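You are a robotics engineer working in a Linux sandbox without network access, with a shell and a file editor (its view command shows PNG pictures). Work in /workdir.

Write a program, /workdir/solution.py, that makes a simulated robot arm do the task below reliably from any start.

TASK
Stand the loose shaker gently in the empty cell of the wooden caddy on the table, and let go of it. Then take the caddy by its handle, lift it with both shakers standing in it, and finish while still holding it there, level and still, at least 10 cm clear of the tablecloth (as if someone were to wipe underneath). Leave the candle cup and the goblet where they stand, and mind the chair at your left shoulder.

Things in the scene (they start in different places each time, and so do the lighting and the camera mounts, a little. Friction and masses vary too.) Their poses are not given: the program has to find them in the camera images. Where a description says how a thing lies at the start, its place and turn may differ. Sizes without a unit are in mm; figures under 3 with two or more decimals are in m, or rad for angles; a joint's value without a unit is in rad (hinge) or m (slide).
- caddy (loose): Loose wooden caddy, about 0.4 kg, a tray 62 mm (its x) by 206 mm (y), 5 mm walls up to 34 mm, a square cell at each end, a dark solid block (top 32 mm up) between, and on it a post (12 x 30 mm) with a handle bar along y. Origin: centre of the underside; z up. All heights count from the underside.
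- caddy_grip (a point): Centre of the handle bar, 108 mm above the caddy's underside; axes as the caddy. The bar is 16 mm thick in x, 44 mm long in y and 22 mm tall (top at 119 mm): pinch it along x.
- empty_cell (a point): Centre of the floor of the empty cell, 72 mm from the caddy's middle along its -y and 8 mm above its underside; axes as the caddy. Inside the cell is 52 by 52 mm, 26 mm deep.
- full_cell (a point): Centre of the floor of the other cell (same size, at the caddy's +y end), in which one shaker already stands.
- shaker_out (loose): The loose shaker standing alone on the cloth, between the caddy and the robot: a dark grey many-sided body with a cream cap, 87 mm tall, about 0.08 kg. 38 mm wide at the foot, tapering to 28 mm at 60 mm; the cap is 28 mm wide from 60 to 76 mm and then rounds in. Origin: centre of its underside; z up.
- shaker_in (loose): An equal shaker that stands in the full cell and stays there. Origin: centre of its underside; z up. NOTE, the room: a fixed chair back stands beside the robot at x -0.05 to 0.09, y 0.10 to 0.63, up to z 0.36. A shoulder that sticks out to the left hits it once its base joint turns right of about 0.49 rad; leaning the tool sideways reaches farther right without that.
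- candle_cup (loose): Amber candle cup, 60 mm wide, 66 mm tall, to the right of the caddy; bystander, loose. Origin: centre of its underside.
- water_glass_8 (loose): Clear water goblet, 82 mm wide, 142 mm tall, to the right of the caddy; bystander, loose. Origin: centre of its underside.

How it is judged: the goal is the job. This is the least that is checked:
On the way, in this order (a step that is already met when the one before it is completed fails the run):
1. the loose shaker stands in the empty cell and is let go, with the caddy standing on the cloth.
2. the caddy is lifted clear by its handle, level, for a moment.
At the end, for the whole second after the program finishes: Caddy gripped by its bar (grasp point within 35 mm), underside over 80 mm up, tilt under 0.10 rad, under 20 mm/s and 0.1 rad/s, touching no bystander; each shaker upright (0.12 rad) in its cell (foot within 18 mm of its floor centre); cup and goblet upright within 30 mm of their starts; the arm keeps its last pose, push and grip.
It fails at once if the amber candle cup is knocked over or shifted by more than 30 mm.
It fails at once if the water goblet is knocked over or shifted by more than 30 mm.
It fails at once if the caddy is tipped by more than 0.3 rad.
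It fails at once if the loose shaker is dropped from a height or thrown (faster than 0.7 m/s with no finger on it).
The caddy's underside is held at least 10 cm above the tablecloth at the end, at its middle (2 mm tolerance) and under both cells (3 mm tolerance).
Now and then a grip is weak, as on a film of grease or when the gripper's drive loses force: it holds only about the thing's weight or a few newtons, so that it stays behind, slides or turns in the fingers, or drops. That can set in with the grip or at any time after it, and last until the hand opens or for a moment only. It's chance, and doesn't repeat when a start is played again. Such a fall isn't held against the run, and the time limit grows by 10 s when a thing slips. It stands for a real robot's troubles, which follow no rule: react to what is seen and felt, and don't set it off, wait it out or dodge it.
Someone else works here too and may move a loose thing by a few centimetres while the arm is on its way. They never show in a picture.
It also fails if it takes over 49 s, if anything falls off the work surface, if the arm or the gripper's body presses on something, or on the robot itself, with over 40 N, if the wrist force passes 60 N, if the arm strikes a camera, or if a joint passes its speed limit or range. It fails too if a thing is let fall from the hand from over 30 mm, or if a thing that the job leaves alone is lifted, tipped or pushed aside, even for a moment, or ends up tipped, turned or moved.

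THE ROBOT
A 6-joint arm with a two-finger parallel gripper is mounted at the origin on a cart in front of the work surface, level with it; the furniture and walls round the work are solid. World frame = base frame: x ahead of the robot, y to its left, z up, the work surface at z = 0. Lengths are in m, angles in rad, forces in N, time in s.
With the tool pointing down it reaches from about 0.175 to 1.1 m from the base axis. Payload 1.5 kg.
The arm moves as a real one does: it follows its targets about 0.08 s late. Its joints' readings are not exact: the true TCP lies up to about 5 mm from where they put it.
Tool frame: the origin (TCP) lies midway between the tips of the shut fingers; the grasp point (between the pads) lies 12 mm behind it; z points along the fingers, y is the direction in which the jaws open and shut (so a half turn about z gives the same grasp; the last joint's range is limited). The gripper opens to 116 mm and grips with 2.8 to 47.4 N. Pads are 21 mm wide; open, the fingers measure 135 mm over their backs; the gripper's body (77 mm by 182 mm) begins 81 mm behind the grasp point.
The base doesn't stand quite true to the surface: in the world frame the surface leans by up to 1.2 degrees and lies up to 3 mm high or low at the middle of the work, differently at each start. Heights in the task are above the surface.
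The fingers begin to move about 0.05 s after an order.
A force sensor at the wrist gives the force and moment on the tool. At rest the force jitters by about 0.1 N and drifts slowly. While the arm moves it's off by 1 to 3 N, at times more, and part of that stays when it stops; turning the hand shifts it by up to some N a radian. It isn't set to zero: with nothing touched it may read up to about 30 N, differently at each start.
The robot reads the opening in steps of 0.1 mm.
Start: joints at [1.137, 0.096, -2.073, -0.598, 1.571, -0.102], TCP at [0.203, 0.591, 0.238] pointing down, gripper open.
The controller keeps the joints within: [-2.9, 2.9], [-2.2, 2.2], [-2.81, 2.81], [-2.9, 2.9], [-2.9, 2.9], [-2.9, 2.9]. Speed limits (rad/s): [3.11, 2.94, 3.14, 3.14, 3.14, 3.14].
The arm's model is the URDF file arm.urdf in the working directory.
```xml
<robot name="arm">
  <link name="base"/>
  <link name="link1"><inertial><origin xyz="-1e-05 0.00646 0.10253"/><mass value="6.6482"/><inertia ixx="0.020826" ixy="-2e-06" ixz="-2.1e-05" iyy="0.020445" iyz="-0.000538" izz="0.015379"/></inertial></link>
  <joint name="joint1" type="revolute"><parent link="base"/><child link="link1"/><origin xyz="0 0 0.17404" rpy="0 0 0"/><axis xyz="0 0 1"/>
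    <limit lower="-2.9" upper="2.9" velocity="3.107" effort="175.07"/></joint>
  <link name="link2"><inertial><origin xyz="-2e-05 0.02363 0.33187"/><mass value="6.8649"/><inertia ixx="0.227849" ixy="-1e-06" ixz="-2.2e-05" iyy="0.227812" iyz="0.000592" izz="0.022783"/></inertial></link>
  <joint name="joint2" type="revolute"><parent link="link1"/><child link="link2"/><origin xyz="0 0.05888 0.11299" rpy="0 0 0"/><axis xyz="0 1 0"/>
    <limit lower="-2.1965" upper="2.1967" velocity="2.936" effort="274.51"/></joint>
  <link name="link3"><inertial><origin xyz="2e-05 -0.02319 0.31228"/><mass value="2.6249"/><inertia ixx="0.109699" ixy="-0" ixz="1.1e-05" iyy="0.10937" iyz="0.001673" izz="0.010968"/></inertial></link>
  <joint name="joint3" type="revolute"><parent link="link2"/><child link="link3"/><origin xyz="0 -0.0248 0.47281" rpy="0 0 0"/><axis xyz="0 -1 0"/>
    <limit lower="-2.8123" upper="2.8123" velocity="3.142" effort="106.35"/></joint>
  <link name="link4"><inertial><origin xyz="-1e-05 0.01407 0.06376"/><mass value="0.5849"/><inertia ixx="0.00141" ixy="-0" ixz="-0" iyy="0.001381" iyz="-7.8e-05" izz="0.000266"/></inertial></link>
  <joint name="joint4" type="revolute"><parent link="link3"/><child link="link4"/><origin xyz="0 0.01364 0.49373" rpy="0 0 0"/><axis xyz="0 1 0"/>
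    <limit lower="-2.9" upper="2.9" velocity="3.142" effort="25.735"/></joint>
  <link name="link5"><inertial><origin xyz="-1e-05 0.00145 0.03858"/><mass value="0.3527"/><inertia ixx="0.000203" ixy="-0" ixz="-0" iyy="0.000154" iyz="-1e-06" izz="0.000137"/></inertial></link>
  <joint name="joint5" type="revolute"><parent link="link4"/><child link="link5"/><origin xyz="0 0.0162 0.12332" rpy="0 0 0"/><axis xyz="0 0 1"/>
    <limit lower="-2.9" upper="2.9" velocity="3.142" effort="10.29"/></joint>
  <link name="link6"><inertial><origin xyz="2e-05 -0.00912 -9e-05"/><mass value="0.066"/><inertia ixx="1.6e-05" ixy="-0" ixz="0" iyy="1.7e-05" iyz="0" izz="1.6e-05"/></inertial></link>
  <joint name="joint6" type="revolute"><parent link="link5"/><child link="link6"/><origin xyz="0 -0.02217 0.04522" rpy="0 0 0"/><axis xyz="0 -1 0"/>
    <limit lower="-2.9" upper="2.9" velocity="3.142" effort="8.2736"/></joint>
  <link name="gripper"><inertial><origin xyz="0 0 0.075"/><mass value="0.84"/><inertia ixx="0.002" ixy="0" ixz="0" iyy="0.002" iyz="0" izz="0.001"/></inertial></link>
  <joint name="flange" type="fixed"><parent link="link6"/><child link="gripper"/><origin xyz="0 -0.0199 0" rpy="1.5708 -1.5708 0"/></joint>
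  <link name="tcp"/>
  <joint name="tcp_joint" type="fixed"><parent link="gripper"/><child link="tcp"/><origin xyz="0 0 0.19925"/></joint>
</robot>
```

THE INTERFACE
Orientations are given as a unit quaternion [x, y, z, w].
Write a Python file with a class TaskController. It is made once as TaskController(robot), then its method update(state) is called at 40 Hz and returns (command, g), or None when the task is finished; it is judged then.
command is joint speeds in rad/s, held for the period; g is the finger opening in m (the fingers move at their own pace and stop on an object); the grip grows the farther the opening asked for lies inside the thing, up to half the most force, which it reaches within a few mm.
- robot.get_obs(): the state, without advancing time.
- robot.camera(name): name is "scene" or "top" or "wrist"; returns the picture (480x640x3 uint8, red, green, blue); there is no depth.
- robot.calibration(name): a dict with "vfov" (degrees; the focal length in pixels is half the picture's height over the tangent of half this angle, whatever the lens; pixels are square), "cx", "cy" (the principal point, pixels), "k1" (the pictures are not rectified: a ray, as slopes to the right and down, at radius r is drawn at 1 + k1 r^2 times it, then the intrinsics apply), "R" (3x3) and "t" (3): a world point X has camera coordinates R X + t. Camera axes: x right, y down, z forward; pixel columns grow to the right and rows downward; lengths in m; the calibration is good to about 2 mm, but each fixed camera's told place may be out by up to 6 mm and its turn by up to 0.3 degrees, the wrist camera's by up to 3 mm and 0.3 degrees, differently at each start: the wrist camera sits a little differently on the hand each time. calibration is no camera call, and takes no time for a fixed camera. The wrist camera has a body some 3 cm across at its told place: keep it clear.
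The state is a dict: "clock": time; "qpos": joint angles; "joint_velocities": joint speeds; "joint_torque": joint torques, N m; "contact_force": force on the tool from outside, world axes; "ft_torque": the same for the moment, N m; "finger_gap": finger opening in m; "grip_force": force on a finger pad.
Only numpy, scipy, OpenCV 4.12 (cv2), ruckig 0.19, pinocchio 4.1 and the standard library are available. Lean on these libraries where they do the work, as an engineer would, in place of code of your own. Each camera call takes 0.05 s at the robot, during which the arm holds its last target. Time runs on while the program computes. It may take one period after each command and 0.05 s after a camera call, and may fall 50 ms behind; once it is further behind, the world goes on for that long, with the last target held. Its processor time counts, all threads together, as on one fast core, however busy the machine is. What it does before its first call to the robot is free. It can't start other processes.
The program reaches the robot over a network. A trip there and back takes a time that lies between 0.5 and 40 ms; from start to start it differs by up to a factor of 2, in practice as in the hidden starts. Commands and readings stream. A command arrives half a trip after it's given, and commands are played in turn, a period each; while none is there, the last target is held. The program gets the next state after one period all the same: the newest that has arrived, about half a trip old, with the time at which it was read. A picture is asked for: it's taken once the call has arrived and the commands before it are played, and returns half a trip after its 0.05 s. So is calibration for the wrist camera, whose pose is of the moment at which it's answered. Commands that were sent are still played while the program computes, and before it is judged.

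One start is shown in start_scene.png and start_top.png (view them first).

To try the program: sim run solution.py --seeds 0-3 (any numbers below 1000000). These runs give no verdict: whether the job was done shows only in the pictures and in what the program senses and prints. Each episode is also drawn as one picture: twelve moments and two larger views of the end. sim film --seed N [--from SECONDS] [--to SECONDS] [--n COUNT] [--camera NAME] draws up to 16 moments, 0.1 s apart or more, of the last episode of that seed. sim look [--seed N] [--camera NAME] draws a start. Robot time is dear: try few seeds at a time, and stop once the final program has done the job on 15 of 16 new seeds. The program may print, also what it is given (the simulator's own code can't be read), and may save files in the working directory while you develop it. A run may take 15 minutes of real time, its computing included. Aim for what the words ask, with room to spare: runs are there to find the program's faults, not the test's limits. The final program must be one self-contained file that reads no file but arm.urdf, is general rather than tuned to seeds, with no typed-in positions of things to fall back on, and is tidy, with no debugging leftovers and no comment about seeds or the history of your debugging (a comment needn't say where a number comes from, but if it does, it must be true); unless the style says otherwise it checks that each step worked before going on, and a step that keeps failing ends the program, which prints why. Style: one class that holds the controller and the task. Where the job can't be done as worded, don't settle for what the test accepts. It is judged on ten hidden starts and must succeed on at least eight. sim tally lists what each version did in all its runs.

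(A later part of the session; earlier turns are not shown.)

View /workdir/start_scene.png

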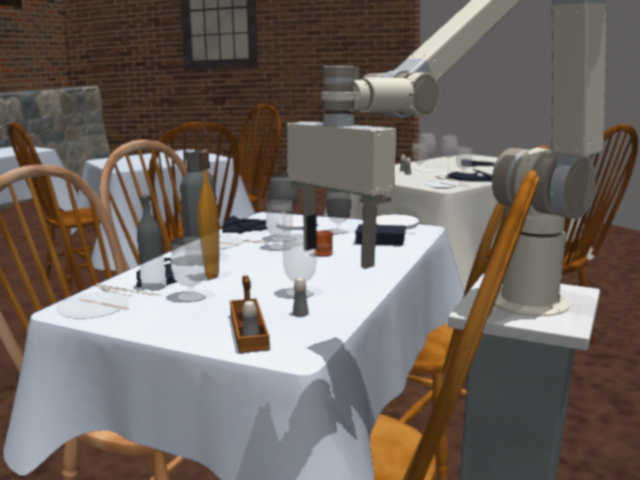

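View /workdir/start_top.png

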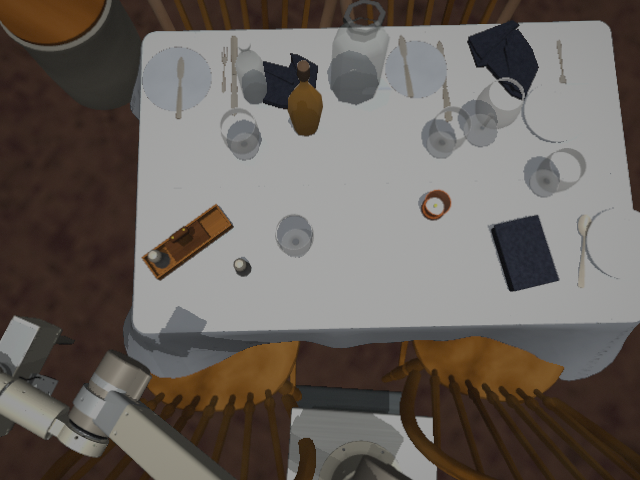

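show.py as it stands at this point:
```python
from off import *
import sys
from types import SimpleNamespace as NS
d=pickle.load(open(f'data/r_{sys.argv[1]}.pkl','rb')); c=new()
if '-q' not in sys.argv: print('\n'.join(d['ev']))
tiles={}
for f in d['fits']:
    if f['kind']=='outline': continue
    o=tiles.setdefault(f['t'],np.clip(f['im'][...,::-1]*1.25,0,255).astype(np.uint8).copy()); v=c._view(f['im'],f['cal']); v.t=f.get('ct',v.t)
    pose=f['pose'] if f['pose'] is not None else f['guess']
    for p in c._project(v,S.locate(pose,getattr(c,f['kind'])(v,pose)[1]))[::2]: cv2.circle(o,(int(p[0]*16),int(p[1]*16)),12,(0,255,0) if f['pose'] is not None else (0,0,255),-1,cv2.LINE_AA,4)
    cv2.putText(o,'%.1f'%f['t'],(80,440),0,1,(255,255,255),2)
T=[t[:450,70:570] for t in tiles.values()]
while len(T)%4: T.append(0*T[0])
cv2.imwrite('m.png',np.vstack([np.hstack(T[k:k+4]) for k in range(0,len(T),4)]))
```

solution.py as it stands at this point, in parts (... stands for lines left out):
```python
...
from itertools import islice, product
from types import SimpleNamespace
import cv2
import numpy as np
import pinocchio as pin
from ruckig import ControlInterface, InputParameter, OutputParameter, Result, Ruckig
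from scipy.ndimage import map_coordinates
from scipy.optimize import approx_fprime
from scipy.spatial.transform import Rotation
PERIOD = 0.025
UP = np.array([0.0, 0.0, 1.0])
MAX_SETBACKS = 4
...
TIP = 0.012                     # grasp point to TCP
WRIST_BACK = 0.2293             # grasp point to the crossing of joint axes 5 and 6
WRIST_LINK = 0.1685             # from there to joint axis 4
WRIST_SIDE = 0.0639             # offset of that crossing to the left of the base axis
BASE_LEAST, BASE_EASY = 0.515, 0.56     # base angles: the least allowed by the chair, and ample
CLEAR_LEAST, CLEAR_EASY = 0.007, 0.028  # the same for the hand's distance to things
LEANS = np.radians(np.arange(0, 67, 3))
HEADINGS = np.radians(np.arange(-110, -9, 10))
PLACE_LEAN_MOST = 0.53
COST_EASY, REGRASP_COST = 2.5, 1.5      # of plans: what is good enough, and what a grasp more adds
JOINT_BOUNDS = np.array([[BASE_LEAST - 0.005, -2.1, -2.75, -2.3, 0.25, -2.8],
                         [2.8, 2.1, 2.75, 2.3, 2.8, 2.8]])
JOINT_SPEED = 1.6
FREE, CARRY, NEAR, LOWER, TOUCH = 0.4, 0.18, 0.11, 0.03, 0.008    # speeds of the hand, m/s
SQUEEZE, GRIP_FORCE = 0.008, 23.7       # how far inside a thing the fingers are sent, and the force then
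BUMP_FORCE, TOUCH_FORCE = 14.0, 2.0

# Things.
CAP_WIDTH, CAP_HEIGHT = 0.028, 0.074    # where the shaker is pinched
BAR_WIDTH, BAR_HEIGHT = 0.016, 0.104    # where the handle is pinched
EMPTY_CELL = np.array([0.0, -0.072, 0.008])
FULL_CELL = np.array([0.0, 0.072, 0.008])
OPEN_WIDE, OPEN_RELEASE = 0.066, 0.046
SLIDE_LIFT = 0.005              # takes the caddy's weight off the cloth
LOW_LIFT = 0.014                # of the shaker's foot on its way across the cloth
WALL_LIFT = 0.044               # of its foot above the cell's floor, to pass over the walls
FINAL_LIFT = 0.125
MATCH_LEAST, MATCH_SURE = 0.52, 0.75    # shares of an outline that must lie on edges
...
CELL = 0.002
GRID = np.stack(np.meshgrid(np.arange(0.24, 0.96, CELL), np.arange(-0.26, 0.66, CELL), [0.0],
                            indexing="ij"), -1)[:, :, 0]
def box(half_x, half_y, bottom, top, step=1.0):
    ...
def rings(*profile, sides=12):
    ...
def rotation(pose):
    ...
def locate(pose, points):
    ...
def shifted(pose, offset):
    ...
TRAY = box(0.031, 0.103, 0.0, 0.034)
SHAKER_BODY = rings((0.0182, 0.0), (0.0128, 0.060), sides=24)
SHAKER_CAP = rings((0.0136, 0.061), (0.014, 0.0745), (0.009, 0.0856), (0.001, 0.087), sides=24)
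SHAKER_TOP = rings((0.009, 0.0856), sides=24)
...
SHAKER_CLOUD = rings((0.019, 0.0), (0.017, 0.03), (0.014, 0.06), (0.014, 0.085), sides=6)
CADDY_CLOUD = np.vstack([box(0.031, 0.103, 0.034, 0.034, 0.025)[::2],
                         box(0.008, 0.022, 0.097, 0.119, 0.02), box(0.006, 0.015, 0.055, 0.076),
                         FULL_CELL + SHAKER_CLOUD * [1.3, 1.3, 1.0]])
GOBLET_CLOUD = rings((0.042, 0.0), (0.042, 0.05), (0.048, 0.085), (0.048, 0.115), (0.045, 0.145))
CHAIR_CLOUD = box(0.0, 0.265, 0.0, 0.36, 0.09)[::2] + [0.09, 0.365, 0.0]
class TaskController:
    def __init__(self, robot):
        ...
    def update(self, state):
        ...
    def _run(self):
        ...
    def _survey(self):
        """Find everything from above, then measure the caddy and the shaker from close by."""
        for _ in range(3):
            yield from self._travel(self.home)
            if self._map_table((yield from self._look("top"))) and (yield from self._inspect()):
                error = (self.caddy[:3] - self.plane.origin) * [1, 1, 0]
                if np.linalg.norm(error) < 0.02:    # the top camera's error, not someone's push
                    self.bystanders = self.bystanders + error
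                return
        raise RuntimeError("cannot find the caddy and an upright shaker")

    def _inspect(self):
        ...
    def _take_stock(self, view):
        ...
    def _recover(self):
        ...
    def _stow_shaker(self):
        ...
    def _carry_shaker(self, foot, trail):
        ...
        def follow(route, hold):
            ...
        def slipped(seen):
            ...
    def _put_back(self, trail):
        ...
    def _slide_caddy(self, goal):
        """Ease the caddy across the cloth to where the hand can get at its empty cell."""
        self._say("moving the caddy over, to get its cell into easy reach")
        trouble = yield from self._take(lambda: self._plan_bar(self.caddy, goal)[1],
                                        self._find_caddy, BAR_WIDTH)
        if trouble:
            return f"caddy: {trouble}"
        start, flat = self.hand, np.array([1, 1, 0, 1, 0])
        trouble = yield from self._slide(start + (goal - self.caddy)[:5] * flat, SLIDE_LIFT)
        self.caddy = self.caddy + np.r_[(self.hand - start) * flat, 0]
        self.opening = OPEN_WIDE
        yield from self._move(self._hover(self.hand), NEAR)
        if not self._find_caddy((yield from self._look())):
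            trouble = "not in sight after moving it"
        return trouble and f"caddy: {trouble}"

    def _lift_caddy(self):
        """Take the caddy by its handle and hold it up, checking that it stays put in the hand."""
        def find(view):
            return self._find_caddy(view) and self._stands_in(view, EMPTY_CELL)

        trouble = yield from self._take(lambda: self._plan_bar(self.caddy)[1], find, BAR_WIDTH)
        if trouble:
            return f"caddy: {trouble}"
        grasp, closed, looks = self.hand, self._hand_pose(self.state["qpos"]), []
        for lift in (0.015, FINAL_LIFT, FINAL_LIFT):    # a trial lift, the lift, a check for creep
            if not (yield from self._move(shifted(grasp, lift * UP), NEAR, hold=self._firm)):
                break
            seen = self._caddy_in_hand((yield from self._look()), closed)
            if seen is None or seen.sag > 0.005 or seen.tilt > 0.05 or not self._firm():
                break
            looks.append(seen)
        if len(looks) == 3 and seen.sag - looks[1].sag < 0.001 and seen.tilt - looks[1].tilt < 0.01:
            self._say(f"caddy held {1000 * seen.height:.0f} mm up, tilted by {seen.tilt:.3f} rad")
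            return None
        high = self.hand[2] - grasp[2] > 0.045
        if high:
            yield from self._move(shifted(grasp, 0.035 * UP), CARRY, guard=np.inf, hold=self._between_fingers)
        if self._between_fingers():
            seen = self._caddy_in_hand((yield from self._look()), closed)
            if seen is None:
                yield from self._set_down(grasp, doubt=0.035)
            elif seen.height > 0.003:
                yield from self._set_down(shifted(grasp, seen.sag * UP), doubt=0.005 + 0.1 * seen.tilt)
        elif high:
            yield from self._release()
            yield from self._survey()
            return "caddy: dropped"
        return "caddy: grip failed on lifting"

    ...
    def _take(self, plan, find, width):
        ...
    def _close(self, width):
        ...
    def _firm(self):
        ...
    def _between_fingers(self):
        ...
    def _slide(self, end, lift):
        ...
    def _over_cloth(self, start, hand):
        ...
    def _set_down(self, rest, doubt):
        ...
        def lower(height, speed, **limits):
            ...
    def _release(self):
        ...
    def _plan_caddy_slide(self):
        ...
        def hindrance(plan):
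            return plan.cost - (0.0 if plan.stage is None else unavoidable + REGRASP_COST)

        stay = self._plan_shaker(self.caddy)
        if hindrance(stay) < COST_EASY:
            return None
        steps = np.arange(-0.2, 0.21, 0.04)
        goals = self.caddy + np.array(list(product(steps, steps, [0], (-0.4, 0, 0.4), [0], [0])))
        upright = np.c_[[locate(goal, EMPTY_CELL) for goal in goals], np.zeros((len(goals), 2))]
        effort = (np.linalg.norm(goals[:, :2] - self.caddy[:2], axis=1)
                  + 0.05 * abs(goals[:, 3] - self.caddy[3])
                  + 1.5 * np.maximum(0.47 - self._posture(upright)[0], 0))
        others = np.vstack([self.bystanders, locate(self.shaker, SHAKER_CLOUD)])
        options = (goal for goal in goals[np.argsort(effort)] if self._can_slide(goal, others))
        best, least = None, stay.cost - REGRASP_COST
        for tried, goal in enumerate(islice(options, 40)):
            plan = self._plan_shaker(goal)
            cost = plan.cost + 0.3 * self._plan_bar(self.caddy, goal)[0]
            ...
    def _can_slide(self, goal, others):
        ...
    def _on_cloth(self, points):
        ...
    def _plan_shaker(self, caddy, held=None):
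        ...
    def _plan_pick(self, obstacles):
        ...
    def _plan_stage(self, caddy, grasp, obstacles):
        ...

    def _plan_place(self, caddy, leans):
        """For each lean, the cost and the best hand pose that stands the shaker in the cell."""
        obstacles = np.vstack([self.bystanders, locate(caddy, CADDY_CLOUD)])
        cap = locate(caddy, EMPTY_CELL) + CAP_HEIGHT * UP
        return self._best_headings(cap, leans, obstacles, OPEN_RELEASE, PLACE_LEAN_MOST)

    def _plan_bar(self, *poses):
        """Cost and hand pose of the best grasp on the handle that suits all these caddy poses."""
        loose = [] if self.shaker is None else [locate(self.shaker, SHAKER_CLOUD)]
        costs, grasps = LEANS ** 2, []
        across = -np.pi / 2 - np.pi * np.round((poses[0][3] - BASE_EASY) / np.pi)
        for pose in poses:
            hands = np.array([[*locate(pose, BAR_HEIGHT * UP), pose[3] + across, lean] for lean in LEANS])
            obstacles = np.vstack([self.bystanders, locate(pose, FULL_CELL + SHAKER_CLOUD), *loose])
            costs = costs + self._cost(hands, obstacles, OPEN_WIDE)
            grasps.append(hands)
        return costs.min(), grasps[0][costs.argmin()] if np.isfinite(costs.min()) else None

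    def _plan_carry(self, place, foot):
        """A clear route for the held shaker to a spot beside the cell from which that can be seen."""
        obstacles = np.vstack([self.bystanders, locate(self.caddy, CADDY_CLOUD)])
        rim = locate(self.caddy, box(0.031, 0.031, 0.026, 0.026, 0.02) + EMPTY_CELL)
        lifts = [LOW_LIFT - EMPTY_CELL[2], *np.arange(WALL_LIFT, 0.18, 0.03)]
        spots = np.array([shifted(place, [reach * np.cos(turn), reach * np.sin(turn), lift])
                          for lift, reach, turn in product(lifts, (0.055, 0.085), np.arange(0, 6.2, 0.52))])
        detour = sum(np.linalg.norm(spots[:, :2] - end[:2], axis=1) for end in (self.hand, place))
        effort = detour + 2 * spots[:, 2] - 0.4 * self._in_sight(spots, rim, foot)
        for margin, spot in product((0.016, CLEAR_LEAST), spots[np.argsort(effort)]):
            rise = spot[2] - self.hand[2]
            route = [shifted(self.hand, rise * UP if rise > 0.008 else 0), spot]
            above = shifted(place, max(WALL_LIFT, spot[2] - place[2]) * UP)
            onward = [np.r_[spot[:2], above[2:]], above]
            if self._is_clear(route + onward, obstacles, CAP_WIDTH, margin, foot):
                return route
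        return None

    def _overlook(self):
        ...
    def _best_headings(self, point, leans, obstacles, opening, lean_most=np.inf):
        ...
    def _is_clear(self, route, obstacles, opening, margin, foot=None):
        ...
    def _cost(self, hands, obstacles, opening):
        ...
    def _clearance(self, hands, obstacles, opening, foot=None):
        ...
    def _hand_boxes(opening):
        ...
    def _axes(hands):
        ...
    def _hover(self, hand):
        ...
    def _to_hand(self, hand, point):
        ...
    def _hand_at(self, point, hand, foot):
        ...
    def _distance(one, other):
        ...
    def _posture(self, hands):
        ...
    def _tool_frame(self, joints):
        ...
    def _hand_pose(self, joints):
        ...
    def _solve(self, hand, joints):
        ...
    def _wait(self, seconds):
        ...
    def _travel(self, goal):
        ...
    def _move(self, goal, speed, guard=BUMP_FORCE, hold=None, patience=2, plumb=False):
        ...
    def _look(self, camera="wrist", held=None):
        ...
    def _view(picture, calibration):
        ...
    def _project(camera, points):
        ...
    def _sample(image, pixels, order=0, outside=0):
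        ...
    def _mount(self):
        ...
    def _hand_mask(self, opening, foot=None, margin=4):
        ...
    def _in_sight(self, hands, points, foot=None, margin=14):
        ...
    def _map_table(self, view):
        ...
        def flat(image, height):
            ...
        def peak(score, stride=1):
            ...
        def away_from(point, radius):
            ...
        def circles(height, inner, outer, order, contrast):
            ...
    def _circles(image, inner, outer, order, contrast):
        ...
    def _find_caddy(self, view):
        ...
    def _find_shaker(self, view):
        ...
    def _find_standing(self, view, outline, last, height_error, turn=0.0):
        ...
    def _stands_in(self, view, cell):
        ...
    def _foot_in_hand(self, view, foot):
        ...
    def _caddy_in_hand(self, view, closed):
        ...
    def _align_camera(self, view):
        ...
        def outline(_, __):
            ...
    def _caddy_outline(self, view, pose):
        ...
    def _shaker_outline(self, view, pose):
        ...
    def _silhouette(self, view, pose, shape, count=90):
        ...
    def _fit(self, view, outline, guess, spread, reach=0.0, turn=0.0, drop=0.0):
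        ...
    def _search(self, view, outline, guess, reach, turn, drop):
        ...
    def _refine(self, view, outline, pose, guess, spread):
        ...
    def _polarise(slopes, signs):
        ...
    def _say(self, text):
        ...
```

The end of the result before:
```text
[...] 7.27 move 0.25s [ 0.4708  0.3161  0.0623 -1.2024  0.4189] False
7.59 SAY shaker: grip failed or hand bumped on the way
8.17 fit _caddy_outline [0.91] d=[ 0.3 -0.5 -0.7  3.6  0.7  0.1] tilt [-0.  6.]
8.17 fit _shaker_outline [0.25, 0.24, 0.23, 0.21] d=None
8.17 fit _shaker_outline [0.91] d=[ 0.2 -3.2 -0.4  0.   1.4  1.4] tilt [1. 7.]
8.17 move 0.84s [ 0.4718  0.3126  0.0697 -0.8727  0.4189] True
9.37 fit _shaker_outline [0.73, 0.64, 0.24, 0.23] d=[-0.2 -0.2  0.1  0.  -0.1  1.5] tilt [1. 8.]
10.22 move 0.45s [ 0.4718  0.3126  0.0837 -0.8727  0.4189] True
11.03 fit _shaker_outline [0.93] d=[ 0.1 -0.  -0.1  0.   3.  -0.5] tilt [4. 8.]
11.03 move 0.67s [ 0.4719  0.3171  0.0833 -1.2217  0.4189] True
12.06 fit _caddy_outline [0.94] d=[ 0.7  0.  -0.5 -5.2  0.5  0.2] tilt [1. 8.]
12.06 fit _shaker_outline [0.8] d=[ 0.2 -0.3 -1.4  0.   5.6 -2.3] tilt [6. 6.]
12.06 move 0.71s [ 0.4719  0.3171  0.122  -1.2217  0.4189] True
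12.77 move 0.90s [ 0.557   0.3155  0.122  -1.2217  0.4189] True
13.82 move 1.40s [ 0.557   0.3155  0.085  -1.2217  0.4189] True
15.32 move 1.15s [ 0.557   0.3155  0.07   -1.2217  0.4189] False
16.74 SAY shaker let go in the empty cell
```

```bash
cd /workdir && md5sum solution.py && sim run solution.py --seeds 200-203 | tee f1.txt
```

```text
8c28e17ba66c6ea7c3bfc39210b59c63  solution.py
seed 200: ran (36.29 s, 1.17 s of it while the program computed)
  peaks (forces smoothed over 0.04 s; joint_speed as a share of its limit): {'wrist_N': 10.81, 'joint_speed': 0.42}
  printed:
      2.4 s  moving the caddy over, to get its cell into easy reach
      6.1 s  poor grip: 15.9 mm, 7.6 N
     16.1 s  moving the shaker into easy reach, to take it again with less lean
     28.0 s  shaker let go in the empty cell
     35.0 s  caddy held 128 mm up, tilted by 0.007 rad
     35.0 s  done: holding the caddy with both shakers
seed 201: ran (20.32 s, 0.77 s of it while the program computed)
  peaks (forces smoothed over 0.04 s; joint_speed as a share of its limit): {'wrist_N': 7.32, 'joint_speed': 0.47}
  printed:
     12.2 s  shaker let go in the empty cell
     19.0 s  caddy held 128 mm up, tilted by 0.005 rad
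     19.0 s  done: holding the caddy with both shakers
seed 202: ran (29.42 s, 1.02 s of it while the program computed)
  peaks (forces smoothed over 0.04 s; joint_speed as a share of its limit): {'wrist_N': 6.6, 'joint_speed': 0.42}
  printed:
      2.2 s  moving the caddy over, to get its cell into easy reach
     21.2 s  shaker let go in the empty cell
     28.1 s  caddy held 128 mm up, tilted by 0.003 rad
     28.1 s  done: holding the caddy with both shakers
seed 203: ran (30.44 s, 0.92 s of it while the program computed)
  peaks (forces smoothed over 0.04 s; joint_speed as a share of its limit): {'wrist_N': 7.58, 'joint_speed': 0.48}; upsets: ['shaker_out was moved 23 mm at 7.0 s']
  printed:
      2.3 s  moving the caddy over, to get its cell into easy reach
     22.2 s  shaker let go in the empty cell
     29.1 s  caddy held 128 mm up, tilted by 0.001 rad
     29.1 s  done: holding the caddy with both shakers
seed 200 drawn, picture: /workdir/pics/film_40_200.png
seed 201 drawn, picture: /workdir/pics/film_40_201.png
seed 202 drawn, picture: /workdir/pics/film_40_202.png
seed 203 drawn, picture: /workdir/pics/film_40_203.png
4 run
```

View /workdir/pics/film_40_200.png

```bash
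cd /workdir && sim run solution.py --seeds 204-207 | tee f2.txt
```

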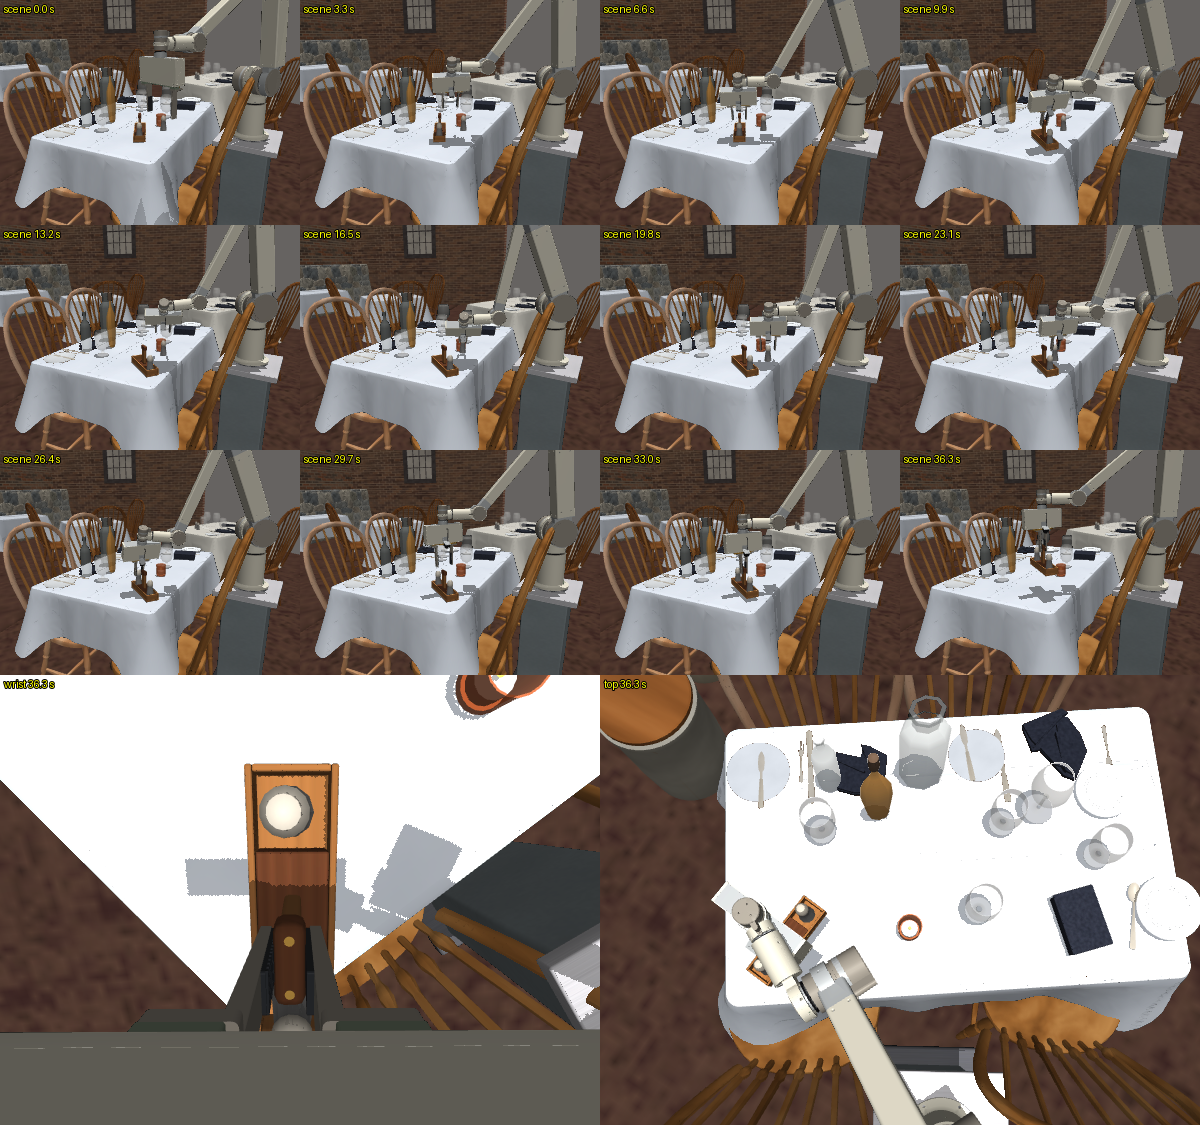

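```text
seed 204: ran (21.06 s, 0.71 s of it while the program computed)
  peaks (forces smoothed over 0.04 s; joint_speed as a share of its limit): {'wrist_N': 10.92, 'joint_speed': 0.5}
  printed:
     12.8 s  shaker let go in the empty cell
     19.8 s  caddy held 127 mm up, tilted by 0.004 rad
     19.8 s  done: holding the caddy with both shakers
seed 205: ran (3.93 s, 0.59 s of it while the program computed)
  peaks (forces smoothed over 0.04 s; joint_speed as a share of its limit): {'wrist_N': 0.94, 'joint_speed': 0.38}; upsets: ['shaker_out was moved 21 mm at 1.7 s']
  printed:
      2.3 s  giving up: the chair leaves no clear way to get the shaker into its cell
seed 206: ran (22.43 s, 0.91 s of it while the program computed)
  peaks (forces smoothed over 0.04 s; joint_speed as a share of its limit): {'wrist_N': 7.26, 'joint_speed': 0.4}; upsets: ['shaker_out was moved 22 mm at 3.0 s']
  printed:
      6.4 s  poor grip: 27.9 mm, 4.7 N
     14.2 s  shaker let go in the empty cell
     21.1 s  caddy held 129 mm up, tilted by 0.002 rad
     21.1 s  done: holding the caddy with both shakers
seed 207: ran (28.42 s, 1.11 s of it while the program computed)
  peaks (forces smoothed over 0.04 s; joint_speed as a share of its limit): {'wrist_N': 7.1, 'joint_speed': 0.49}; upsets: ['shaker_out was moved 16 mm at 1.5 s']
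  printed:
      9.6 s  shaker: sliding in the fingers
     11.9 s  poor grip: 28.0 mm, 2.0 N
     20.2 s  shaker let go in the empty cell
     27.1 s  caddy held 127 mm up, tilted by 0.002 rad
     27.1 s  done: holding the caddy with both shakers
seed 204 drawn, picture: /workdir/pics/film_44_204.png
seed 205 drawn, picture: /workdir/pics/film_44_205.png
seed 206 drawn, picture: /workdir/pics/film_44_206.png
seed 207 drawn, picture: /workdir/pics/film_44_207.png
4 run
```

View /workdir/pics/film_44_205.png

```bash
cd /workdir && sim run dbg.py --seeds 205 > o.txt; cat o.txt; python3 show.py $(grep -o 'tag [0-9]*' o.txt | cut -c5-); cat t5.py; cat off.py
```

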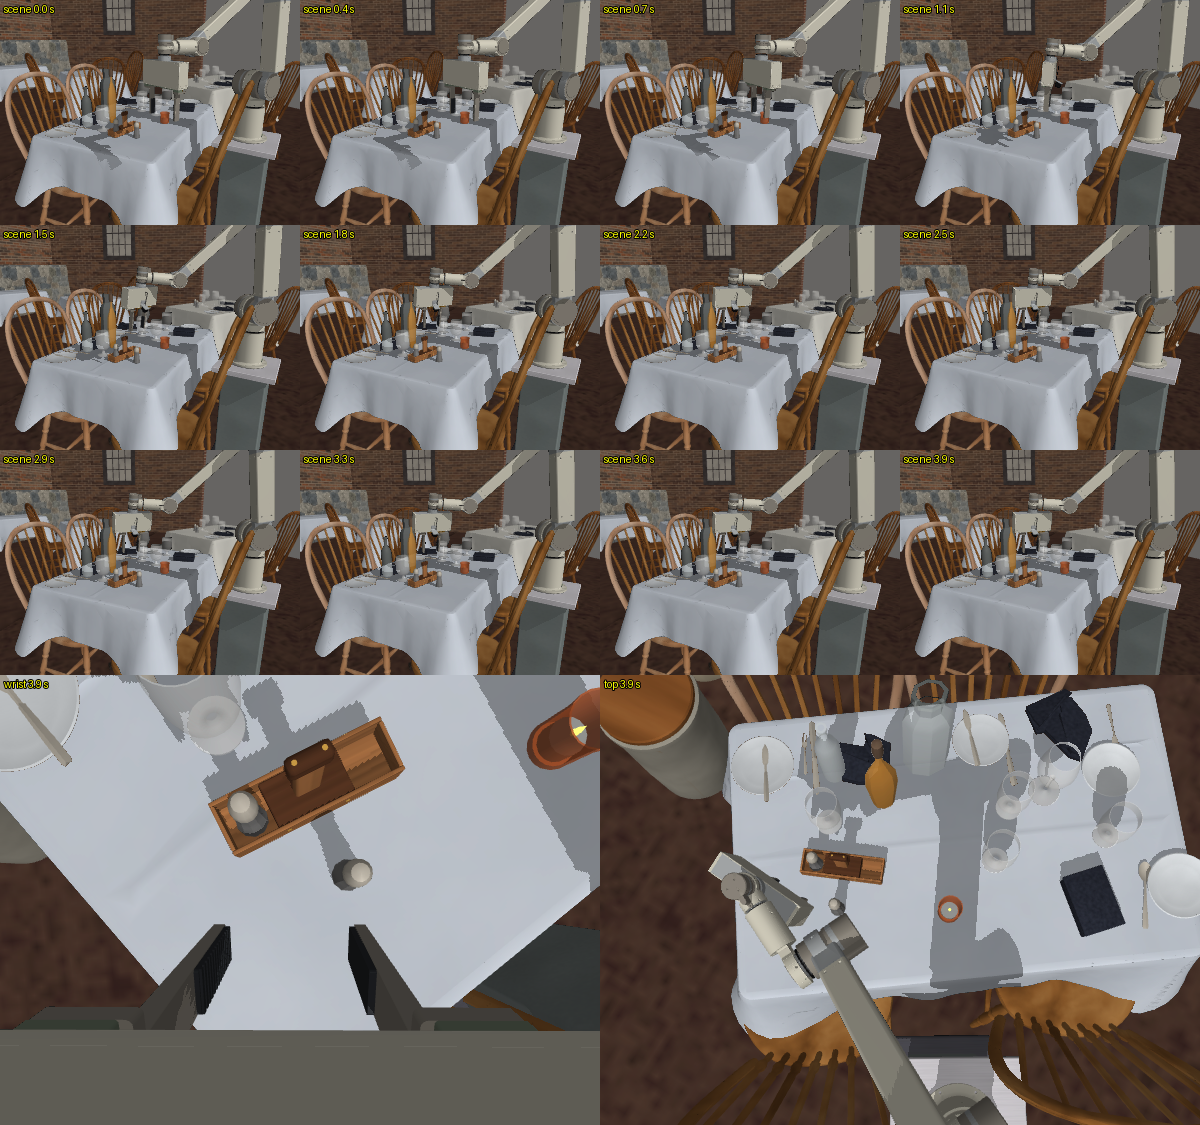

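```text
seed 205: ran (3.86 s, 0.53 s of it while the program computed)
  peaks (forces smoothed over 0.04 s; joint_speed as a share of its limit): {'wrist_N': 0.94, 'joint_speed': 0.38}; upsets: ['shaker_out was moved 21 mm at 1.6 s']
  printed:
      2.2 s  giving up: the chair leaves no clear way to get the shaker into its cell
    tag 64258
seed 205 drawn, picture: /workdir/pics/film_45_205.png
1 run
0.05 map True [ 0.616   0.276   0.     -0.1672  0.      0.    ] [0.512 0.308 0.    0.    0.    0.   ]
0.05 move 1.84s [ 0.504  0.367  0.22  -0.6    0.2  ] True
2.25 fit outline [1.0] d=[ 1.2 -1.  -1.1  0.   0.   0. ] tilt [0. 0.]
2.25 fit _caddy_outline [0.9] d=[-1.4  1.4 -2.8 33.  -0.5 -2.4] tilt [-0. -2.]
2.25 fit _shaker_outline [0.2, 0.24, 0.23, 0.21] d=None
2.25 fit _shaker_outline [0.9] d=[ -3.2 -18.3  -0.3   0.    0.3  -3.1] tilt [-0. -5.]
2.25 SAY giving up: the chair leaves no clear way to get the shaker into its cell
from off import *
import sys
L=pickle.load(open('data/looks.pkl','rb'))
rng=np.random.default_rng(int(sys.argv[1])); J=float(sys.argv[2])
for i,(im,cal) in enumerate(L):
    if len(sys.argv)>3 and str(i) not in sys.argv[3:]: continue
    c=new(); ok=c._map_table(c._view(im,cal))
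    a=rng.uniform(0,6.28); c.shaker[:2]+=J*np.array([np.cos(a),np.sin(a)])
    line='%2d %s %s '%(i,c.caddy[[0,1,3]].round(2),c.shaker[:2].round(3)); t=time.process_time()
    p=c._plan_shaker(c.caddy); line+='stay %.1f '%p.cost
    try: goal=c._plan_caddy_slide()
    except RuntimeError as e: print(line,e); continue
    if goal is not None:
        cb,gb=c._plan_bar(c.caddy,goal); line+='SHIFT %s bar %.1f/%.0f '%((goal-c.caddy)[[0,1,3]].round(2),cb,np.degrees(gb[4])); c.caddy=goal; p=c._plan_shaker(goal); line+='-> %.1f '%p.cost
        if c._plan_caddy_slide() is not None: line+='AGAIN '
    obs=np.vstack([c.bystanders,S.locate(c.caddy,S.CADDY_CLOUD)])
    def d(h):
        q=c.joints
        for x in np.linspace(c.home,h,10): q=c._solve(x,q)
        return '[%.0f/%.0f q%.3f c%.0f%s] '%(np.degrees(h[4]),np.degrees(h[3]),q[0],1000*c._clearance(h[None],obs,.05)[0],'' if (q>S.JOINT_BOUNDS[0]).all() and (q<S.JOINT_BOUNDS[1]).all() else ' LIMIT')
    p2=c._plan_shaker(c.caddy,p.grasp)
    if (p.stage is None)!=(p2.stage is None): line+='DIFF '
    if p2.stage is not None:
        line+='STAGE '+d(p.grasp)+str((p2.stage-p.grasp)[:2].round(2))+d(p2.stage); c.shaker[:2]=p2.stage[:2]; p=c._plan_shaker(c.caddy)
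        if c._plan_caddy_slide() is not None or p.stage is not None: line+='AGAIN '
    g=p.grasp; pl=c._plan_place(c.caddy,g[4:])[1][0]; line+=d(g)+d(pl)
    foot=c._to_hand(g,c.shaker[:3]); c.hand=S.shifted(g,S.LOW_LIFT*S.UP); r=c._plan_carry(pl,foot)
    if r is None: line+=' NOROUTE'
    else: line+='z %.3f vis %.2f'%(r[1][2],c._in_sight(r[1][None],S.locate(c.caddy,S.box(0.031, 0.031, 0.026, 0.026, 0.02) + S.EMPTY_CELL),foot)[0])
    print(line,'t %.2f'%(time.process_time()-t))
import solution as S, pickle, glob, cv2, numpy as np, time
np.set_printoptions(precision=4,suppress=True,linewidth=170)
P0=pickle.load(open('data/p0_0.pkl','rb'))
class Rb:
    def calibration(s,n): return P0['wrist'][1]
def new():
    c=S.TaskController(Rb()); c.state=P0['st']; c.joints=c.state['qpos'].copy(); c.home=c.hand=c._hand_pose(c.joints); c.mount=c._mount(); return c
def draw(c,im):
    m,n,px,ok,_=c.last_fit
    for p,o in zip(px,ok): cv2.circle(im,(int(p[0]*16),int(p[1]*16)),8,(0,255,0) if o else (0,0,255),-1,cv2.LINE_AA,4)
    return '%d/%d'%(m,n)
```

```bash
cd /workdir && export OMP_NUM_THREADS=1 OPENBLAS_NUM_THREADS=1 && cat > t6.py <<'EOF'
from off import *
from itertools import product
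d=pickle.load(open('data/r_64258.pkl','rb'))
c=new(); im,cal=d['tops'][0]; c._map_table(c._view(im,cal))
c.caddy=d['fits'][1]['pose']; c.shaker=d['fits'][3]['pose']; print(c.caddy,c.shaker)
b=c.bystanders; near=b[(np.linalg.norm(b[:,:2]-c.caddy[:2],axis=1)<.25)]
print(len(near)); 
print('stay',c._plan_shaker(c.caddy)); print('bar',c._plan_bar(c.caddy))
print('pick',c._plan_pick(np.vstack([b,S.locate(c.caddy,S.CADDY_CLOUD)]))[0])
pose=c.caddy; across=-np.pi/2-np.pi*np.round((pose[3]-S.BASE_EASY)/np.pi)
hands=np.array([[*S.locate(pose,S.BAR_HEIGHT*S.UP),pose[3]+across,l] for l in S.LEANS])
print(np.c_[np.degrees(hands[:,4]),c._posture(hands)[0],c._clearance(hands,b,.066),c._clearance(hands,S.locate(pose,S.FULL_CELL+S.SHAKER_CLOUD),.066),c._clearance(hands,S.locate(c.shaker,S.SHAKER_CLOUD),.066)])
steps=np.arange(-.2,.21,.04); goals=c.caddy+np.array(list(product(steps,steps,[0],(-.4,0,.4),[0],[0])))
others=np.vstack([b,S.locate(c.shaker,S.SHAKER_CLOUD)])
for g in goals:
    if c._can_slide(g,others): print((g-c.caddy)[[0,1,3]].round(2),'%.1f'%c._plan_shaker(g).cost,'%.1f'%c._plan_bar(c.caddy,g)[0])
import matplotlib
EOF
python3 t6.py 2>&1 | head -150
```

```text
[ 0.6146  0.2774 -0.0028 -0.1342 -0.0005 -0.0024] [ 0.5088  0.2897 -0.0031  0.     -0.0002 -0.0053]
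60
stay namespace(cost=np.float64(inf), grasp=None, stage=None)
bar (np.float64(inf), None)
pick [   inf    inf    inf    inf    inf    inf 1.5492 0.3214 0.1757 0.2223 0.2744 0.3319 0.395  0.4635 0.5375 0.617  0.702  0.7925 0.8885 0.9899 1.0968 1.2092 1.3271]
[[ 0.      0.3292  0.0374  0.0558  0.0504]
 [ 3.      0.3451  0.0359  0.0562  0.0504]
 [ 6.      0.3606  0.0347  0.0565  0.0504]
 [ 9.      0.3758  0.0337  0.0567  0.0503]
 [12.      0.3906  0.0318  0.0567  0.0503]
 [15.      0.4049  0.0288  0.0565  0.0503]
 [18.      0.4188  0.0262  0.0562  0.0503]
 [21.      0.4322  0.0238  0.0558  0.0502]
 [24.      0.4451  0.0218  0.0552  0.0502]
 [27.      0.4575  0.0204  0.0544  0.0501]
 [30.      0.4694  0.0181  0.0536  0.0501]
 [33.      0.4807  0.0137  0.0526  0.05  ]
 [36.      0.4915  0.0094  0.0482  0.05  ]
 [39.      0.5017  0.005   0.0438  0.05  ]
 [42.      0.5113  0.0012  0.0394  0.05  ]
 [45.      0.5203  0.0001  0.0351  0.05  ]
 [48.      0.5288  0.      0.031   0.05  ]
 [51.      0.5367  0.      0.0271  0.05  ]
 [54.      0.544   0.      0.0235  0.0501]
 [57.      0.5507  0.      0.0204  0.0502]
 [60.      0.5568  0.      0.0176  0.0502]
 [63.      0.5623  0.      0.015   0.0503]
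 [66.      0.5672  0.      0.0126  0.0503]]
[ 0.   -0.16  0.4 ] inf inf
[ 0.   -0.12  0.4 ] inf inf
[0. 0. 0.] inf inf
[0.  0.  0.4] inf inf
[0.   0.04 0.  ] inf inf
[0.   0.04 0.4 ] inf inf
[0.   0.08 0.  ] inf inf
[0.   0.12 0.  ] 1.9 inf
Traceback (most recent call last):
  File "/workdir/t6.py", line 17, in <module>
    import matplotlib
ModuleNotFoundError: No module named 'matplotlib'
```

```bash
cd /workdir && export OMP_NUM_THREADS=1 OPENBLAS_NUM_THREADS=1 && cat > t6.py <<'EOF'
from off import *
from itertools import product
d=pickle.load(open('data/r_64258.pkl','rb'))
c=new(); im,cal=d['tops'][0]; c._map_table(c._view(im,cal))
c.caddy=d['fits'][1]['pose']; c.shaker=d['fits'][3]['pose']
b=c.bystanders+(c.caddy[:3]-c.plane.origin); near=b[(np.linalg.norm(b[:,:2]-c.caddy[:2],axis=1)<.25)]
print('goblet',near.mean(0),'in caddy frame',(near.mean(0)-c.caddy[:3])@S.rotation(c.caddy))
pose=c.caddy; across=-np.pi/2-np.pi*np.round((pose[3]-S.BASE_EASY)/np.pi)
for y,z in product((0,.006,.012),(.104,.108,.112)):
    hands=np.array([[*S.locate(pose,np.array([0,y,z])),pose[3]+across,l] for l in np.radians([36,39,42,45,48])])
    print(y,z,c._posture(hands)[0].round(3),(1000*c._clearance(hands,b,.066)).round())
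S.PLACE_LEAN_MOST=2
print(c._plan_place(c.caddy,S.LEANS)[0])
# where is this goblet in the other layouts?
L=pickle.load(open('data/looks.pkl','rb')); G=[];C=[]
for im,cal in L:
    e=new(); e._map_table(e._view(im,cal)); B=e.bystanders; B=B[abs(B[:,2]-.145)<1e-6].reshape(-1,12,3).mean(1)
    G.append(B[np.linalg.norm(B[:,:2]-near.mean(0)[:2],axis=1).argmin()]); C.append(e.caddy[[0,1,3]])
G=np.array(G);C=np.array(C);print(G.mean(0),G.std(0),G.min(0),G.max(0)); print(C.mean(0),C.min(0),C.max(0))
EOF
python3 t6.py 2>&1 | head -150
```

```text
goblet [0.7426 0.3154 0.0762] in caddy frame [0.122  0.0548 0.0787]
0 0.104 [0.491 0.502 0.511 0.52  0.529] [12.  8.  4.  1.  0.]
0 0.108 [0.491 0.502 0.511 0.52  0.529] [16. 12.  8.  4.  3.]
0 0.112 [0.491 0.502 0.511 0.52  0.529] [20. 16. 12.  8.  6.]
0.006 0.104 [0.498 0.508 0.518 0.526 0.535] [11.  8.  6.  5.  5.]
0.006 0.108 [0.498 0.508 0.518 0.526 0.535] [15. 12. 10.  8.  7.]
0.006 0.112 [0.498 0.508 0.518 0.527 0.535] [19. 16. 13. 11. 10.]
0.012 0.104 [0.504 0.514 0.524 0.533 0.541] [13. 11.  9.  5.  4.]
0.012 0.108 [0.504 0.514 0.524 0.533 0.541] [16. 15. 11.  7.  4.]
0.012 0.112 [0.504 0.514 0.524 0.533 0.541] [20. 18. 14. 10.  6.]
[inf inf inf inf inf inf inf inf inf inf inf inf inf inf inf inf inf inf inf inf inf inf inf]
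[0.7479 0.3141 0.145 ] [0.0013 0.001  0.    ] [0.746 0.312 0.145] [0.75  0.316 0.145]
[0.5144 0.3646 0.5695] [ 0.408   0.224  -0.1672] [0.652  0.444  1.2728]
```

```bash
cd /workdir && python3 - <<'EOF'
s=open('solution.py').read()
def rep(a,b):
    global s
    assert s.count(a)==1,(s.count(a),a)
    s=s.replace(a,b)
i=s.index('    def _plan_bar('); j=s.index('    def _plan_carry(')
s=s[:i]+'''    def _plan_bar(self, goal=None):
        """Cost and hand pose of the best grasp on the handle that stays clear all the way to a goal."""
        loose = [] if self.shaker is None else [locate(self.shaker, SHAKER_CLOUD)]
        spots, leans = np.repeat(BAR_SPOTS, len(LEANS), axis=0), np.tile(LEANS, len(BAR_SPOTS))
        across = -np.pi / 2 - np.pi * np.round((self.caddy[3] - BASE_EASY) / np.pi)
        costs, grasps = [], []
        for pose in [self.caddy] if goal is None else np.linspace(self.caddy, goal, 4):
            grasps.append(np.c_[locate(pose, spots), np.full(len(leans), pose[3] + across), leans])
            obstacles = np.vstack([self.bystanders, locate(pose, FULL_CELL + SHAKER_CLOUD), *loose])
            costs.append(self._cost(grasps[-1], obstacles, OPEN_WIDE))
        costs = np.max(costs, axis=0) + leans ** 2 + OFF_CENTRE_COST * (spots[:, 1] != 0)
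        return costs.min(), grasps[0][costs.argmin()] if np.isfinite(costs.min()) else None

'''+s[j:]
rep("self._plan_bar(self.caddy, goal)[1],\n                                        self._find_caddy, BAR_WIDTH)","self._plan_bar(goal)[1], self._find_caddy, BAR_WIDTH)")
rep("self._plan_bar(self.caddy)[1]","self._plan_bar()[1]")
rep("self._plan_bar(self.caddy, goal)[0]","self._plan_bar(goal)[0]")
rep('''COST_EASY, REGRASP_COST = 2.5, 1.5      # of plans: what is good enough, and what a grasp more adds
''','''COST_EASY, REGRASP_COST = 2.5, 1.5      # of plans: what is good enough, and what a grasp more adds
OFF_CENTRE_COST = 1.0                   # what a grasp off the handle's middle adds
''')
rep('''BAR_WIDTH, BAR_HEIGHT = 0.016, 0.104    # where the handle is pinched
''','''BAR_WIDTH, BAR_HEIGHT = 0.016, 0.104    # where the handle is pinched, if there is room
BAR_SPOTS = np.array([[0.0, 0.0, BAR_HEIGHT], [0.0, 0.01, 0.111], [0.0, -0.01, 0.111]])
''')
rep('''                error = (self.caddy[:3] - self.plane.origin) * [1, 1, 0]
''','''                error = self.caddy[:3] - self.plane.origin
''')
open('solution.py','w').write(s)
EOF
sed -i 's/c._plan_bar(c.caddy,goal)/c._plan_bar(goal)/' t5.py; ls; grep -l looks.pkl *.py; time sim look --seed 300 --camera top
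```

```text
arm.urdf
data
dbg.py
dist.py
f1.txt
f2.txt
inj.py
kin.py
loc.py
looks
m.png
m0.png
m1.png
mkcal.py
mode.txt
o.txt
o2.txt
o3.txt
off.py
out_31.txt
out_35.txt
out_43.txt
out_44.txt
pics
probe0.py
probe1.py
probe2.py
refit.py
replay.py
shape.py
show.py
sol_before_tidy.py
solution.py
start_scene.png
start_top.png
stats1.py
summ.py
t1.py
t2.py
t3.py
t4.py
t5.py
t6.py
top.py
trace.py
v1.py
zcheck.py
zoom.py
mkcal.py
t5.py
t6.py
top.py
picture: /workdir/pics/look_56.png

real	0m5.474s
user	0m0.056s
sys	0m0.033s
```

```bash
cd /workdir && cat mkcal.py; ls looks | head -5; ls looks | wc -l; head -30 top.py
```

```text
# approximate calibration for the 'look' pictures (offline testing only)
from kin import *
import cv2
from scipy.optimize import least_squares
from scipy.spatial.transform import Rotation as Ro
d=pickle.load(open('data/p0_0.pkl','rb')); ref,c=d['top']
sift=cv2.SIFT_create(contrastThreshold=0.01)
k0,d0=sift.detectAndCompute(cv2.cvtColor(ref,cv2.COLOR_RGB2GRAY),None)
f=240/np.tan(np.radians(c['vfov'])/2); K=np.array([[f,0,c['cx']],[0,f,c['cy']],[0,0,1]]); dc=np.array([c['k1'],0,0,0])
out=[]
for i in range(48):
    im=cv2.imread(f'looks/top_{i}.png')[...,::-1].copy(); k1,d1=sift.detectAndCompute(cv2.cvtColor(im,cv2.COLOR_RGB2GRAY),None)
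    ms=[a for a,b in cv2.BFMatcher().knnMatch(d0,d1,k=2) if a.distance<.75*b.distance and k0[a.queryIdx].pt[1]<345 and k0[a.queryIdx].pt[0]>120]
    a=np.float32([k0[a.queryIdx].pt for a in ms]); b=np.float32([k1[a.trainIdx].pt for a in ms])
    A,inl=cv2.estimateAffinePartial2D(a,b,ransacReprojThreshold=4); inl=inl.ravel()>0
    P=np.array([onz(c,*p,0.01) for p in a[inl]]); o=-c['R'].T@c['t']
    def mk(x):
        R=Ro.from_rotvec(x[:3]).as_matrix()@c['R']; return R,-R@(o+x[3:])
    def res(x):
        R,t=mk(x); return np.r_[(cv2.projectPoints(P,cv2.Rodrigues(R)[0],t,K,dc)[0][:,0]-b[inl]).ravel(),x[3:]/0.01]
    x=least_squares(res,np.zeros(6),loss='soft_l1').x; R,t=mk(x)
    out.append((im,dict(c,R=R,t=t)))
pickle.dump(out,open('data/looks.pkl','wb'))
top_0.png
top_1.png
top_10.png
top_11.png
top_12.png
48
from kin import *
import cv2,time
L=pickle.load(open('data/looks.pkl','rb'))
S=.002
X,Y=np.meshgrid(np.arange(.25,.95,S),np.arange(-.25,.65,S),indexing='ij')
def proj(c,P):
    f=240/np.tan(np.radians(c['vfov'])/2)
    P=P@c['R'].T+c['t']; s=P[...,:2]/P[...,2:]; return s*(1+c['k1']*(s**2).sum(-1,keepdims=True))*f+[c['cx'],c['cy']]
def bird(im,c,z):
    return cv2.remap(im,proj(c,np.stack([X,Y,0*X+z],-1)).astype(np.float32),None,cv2.INTER_LINEAR,borderMode=cv2.BORDER_REPLICATE)
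def ring(img,r0,r1,order,soft):
    g=cv2.Sobel(img,-1,0,1)/8+1j*cv2.Sobel(img,-1,1,0)/8
    m=np.abs(g); u=(g/(m+1e-9))**order*m/(m+soft)
    n=int(r1/S)+1; a=np.arange(-n,n+1)*S; k=a[:,None]+1j*a[None]; w=(abs(k)>=r0)&(abs(k)<=r1)
    k=(k/(abs(k)+1e-9))**order*w/w.sum()
    return cv2.filter2D(u.real,-1,k.real)+cv2.filter2D(u.imag,-1,k.imag)
def peaks(s,n,r=20):
    s=s.copy();o=[]
    for _ in range(n):
        i=np.unravel_index(s.argmax(),s.shape); o.append((s[i],X[i],Y[i])); s[max(0,i[0]-r):i[0]+r,max(0,i[1]-r):i[1]+r]=-9
    return np.array(o)
if __name__=='__main__':
  outs=[]
  for i,(im,c) in enumerate(L):
    f=im.astype(np.float32); lum=np.log(f.mean(2)+10)
    warm=(f[...,0]-f[...,2])/(f[...,0]+f[...,2]+10)
    l0=bird(lum,c,0.002); 
    cap=-ring(bird(lum,c,.078),.008,.015,1,.08); foot=ring(l0,.016,.021,1,.08)
    wood=(bird(warm,c,.04)>.25).astype(np.float32)
    sh=cap+foot-2*cv2.blur(wood,(21,21))
```

```bash
cd /workdir && export OMP_NUM_THREADS=1 OPENBLAS_NUM_THREADS=1 && cp pics/look_56.png looks/top_48.png && for i in $(seq 49 127); do p=$(sim look --seed $((252+i)) --camera top | sed 's/picture: //'); cp $p looks/top_$i.png; done; sed -i 's/range(48)/range(128)/' mkcal.py && python3 mkcal.py && python3 - <<'EOF'
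import pickle
L=pickle.load(open('/workdir/data/looks.pkl','rb')); L.append(pickle.load(open('/workdir/data/r_64258.pkl','rb'))['tops'][0]); pickle.dump(L,open('/workdir/data/looks.pkl','wb')); print(len(L))
EOF
sed -i "s/    a=rng.uniform(0,6.28)/    if not ok or c.shaker is None: print(i,'MAPFAIL'); continue\n    a=rng.uniform(0,6.28)/" t5.py
python3 t5.py 0 0 > p0.txt 2>&1; grep -c . p0.txt; grep -E "chair|MAPFAIL|NOROUTE|AGAIN|DIFF|LIMIT|Error" p0.txt; grep -c SHIFT p0.txt; grep -c STAGE p0.txt; tail -1 p0.txt
```

```text
129
129
128 [ 0.62  0.28 -0.17] [0.512 0.308] stay inf  the chair leaves no clear way to get the shaker into its cell
43
35
128 [ 0.62  0.28 -0.17] [0.512 0.308] stay inf  the chair leaves no clear way to get the shaker into its cell
```

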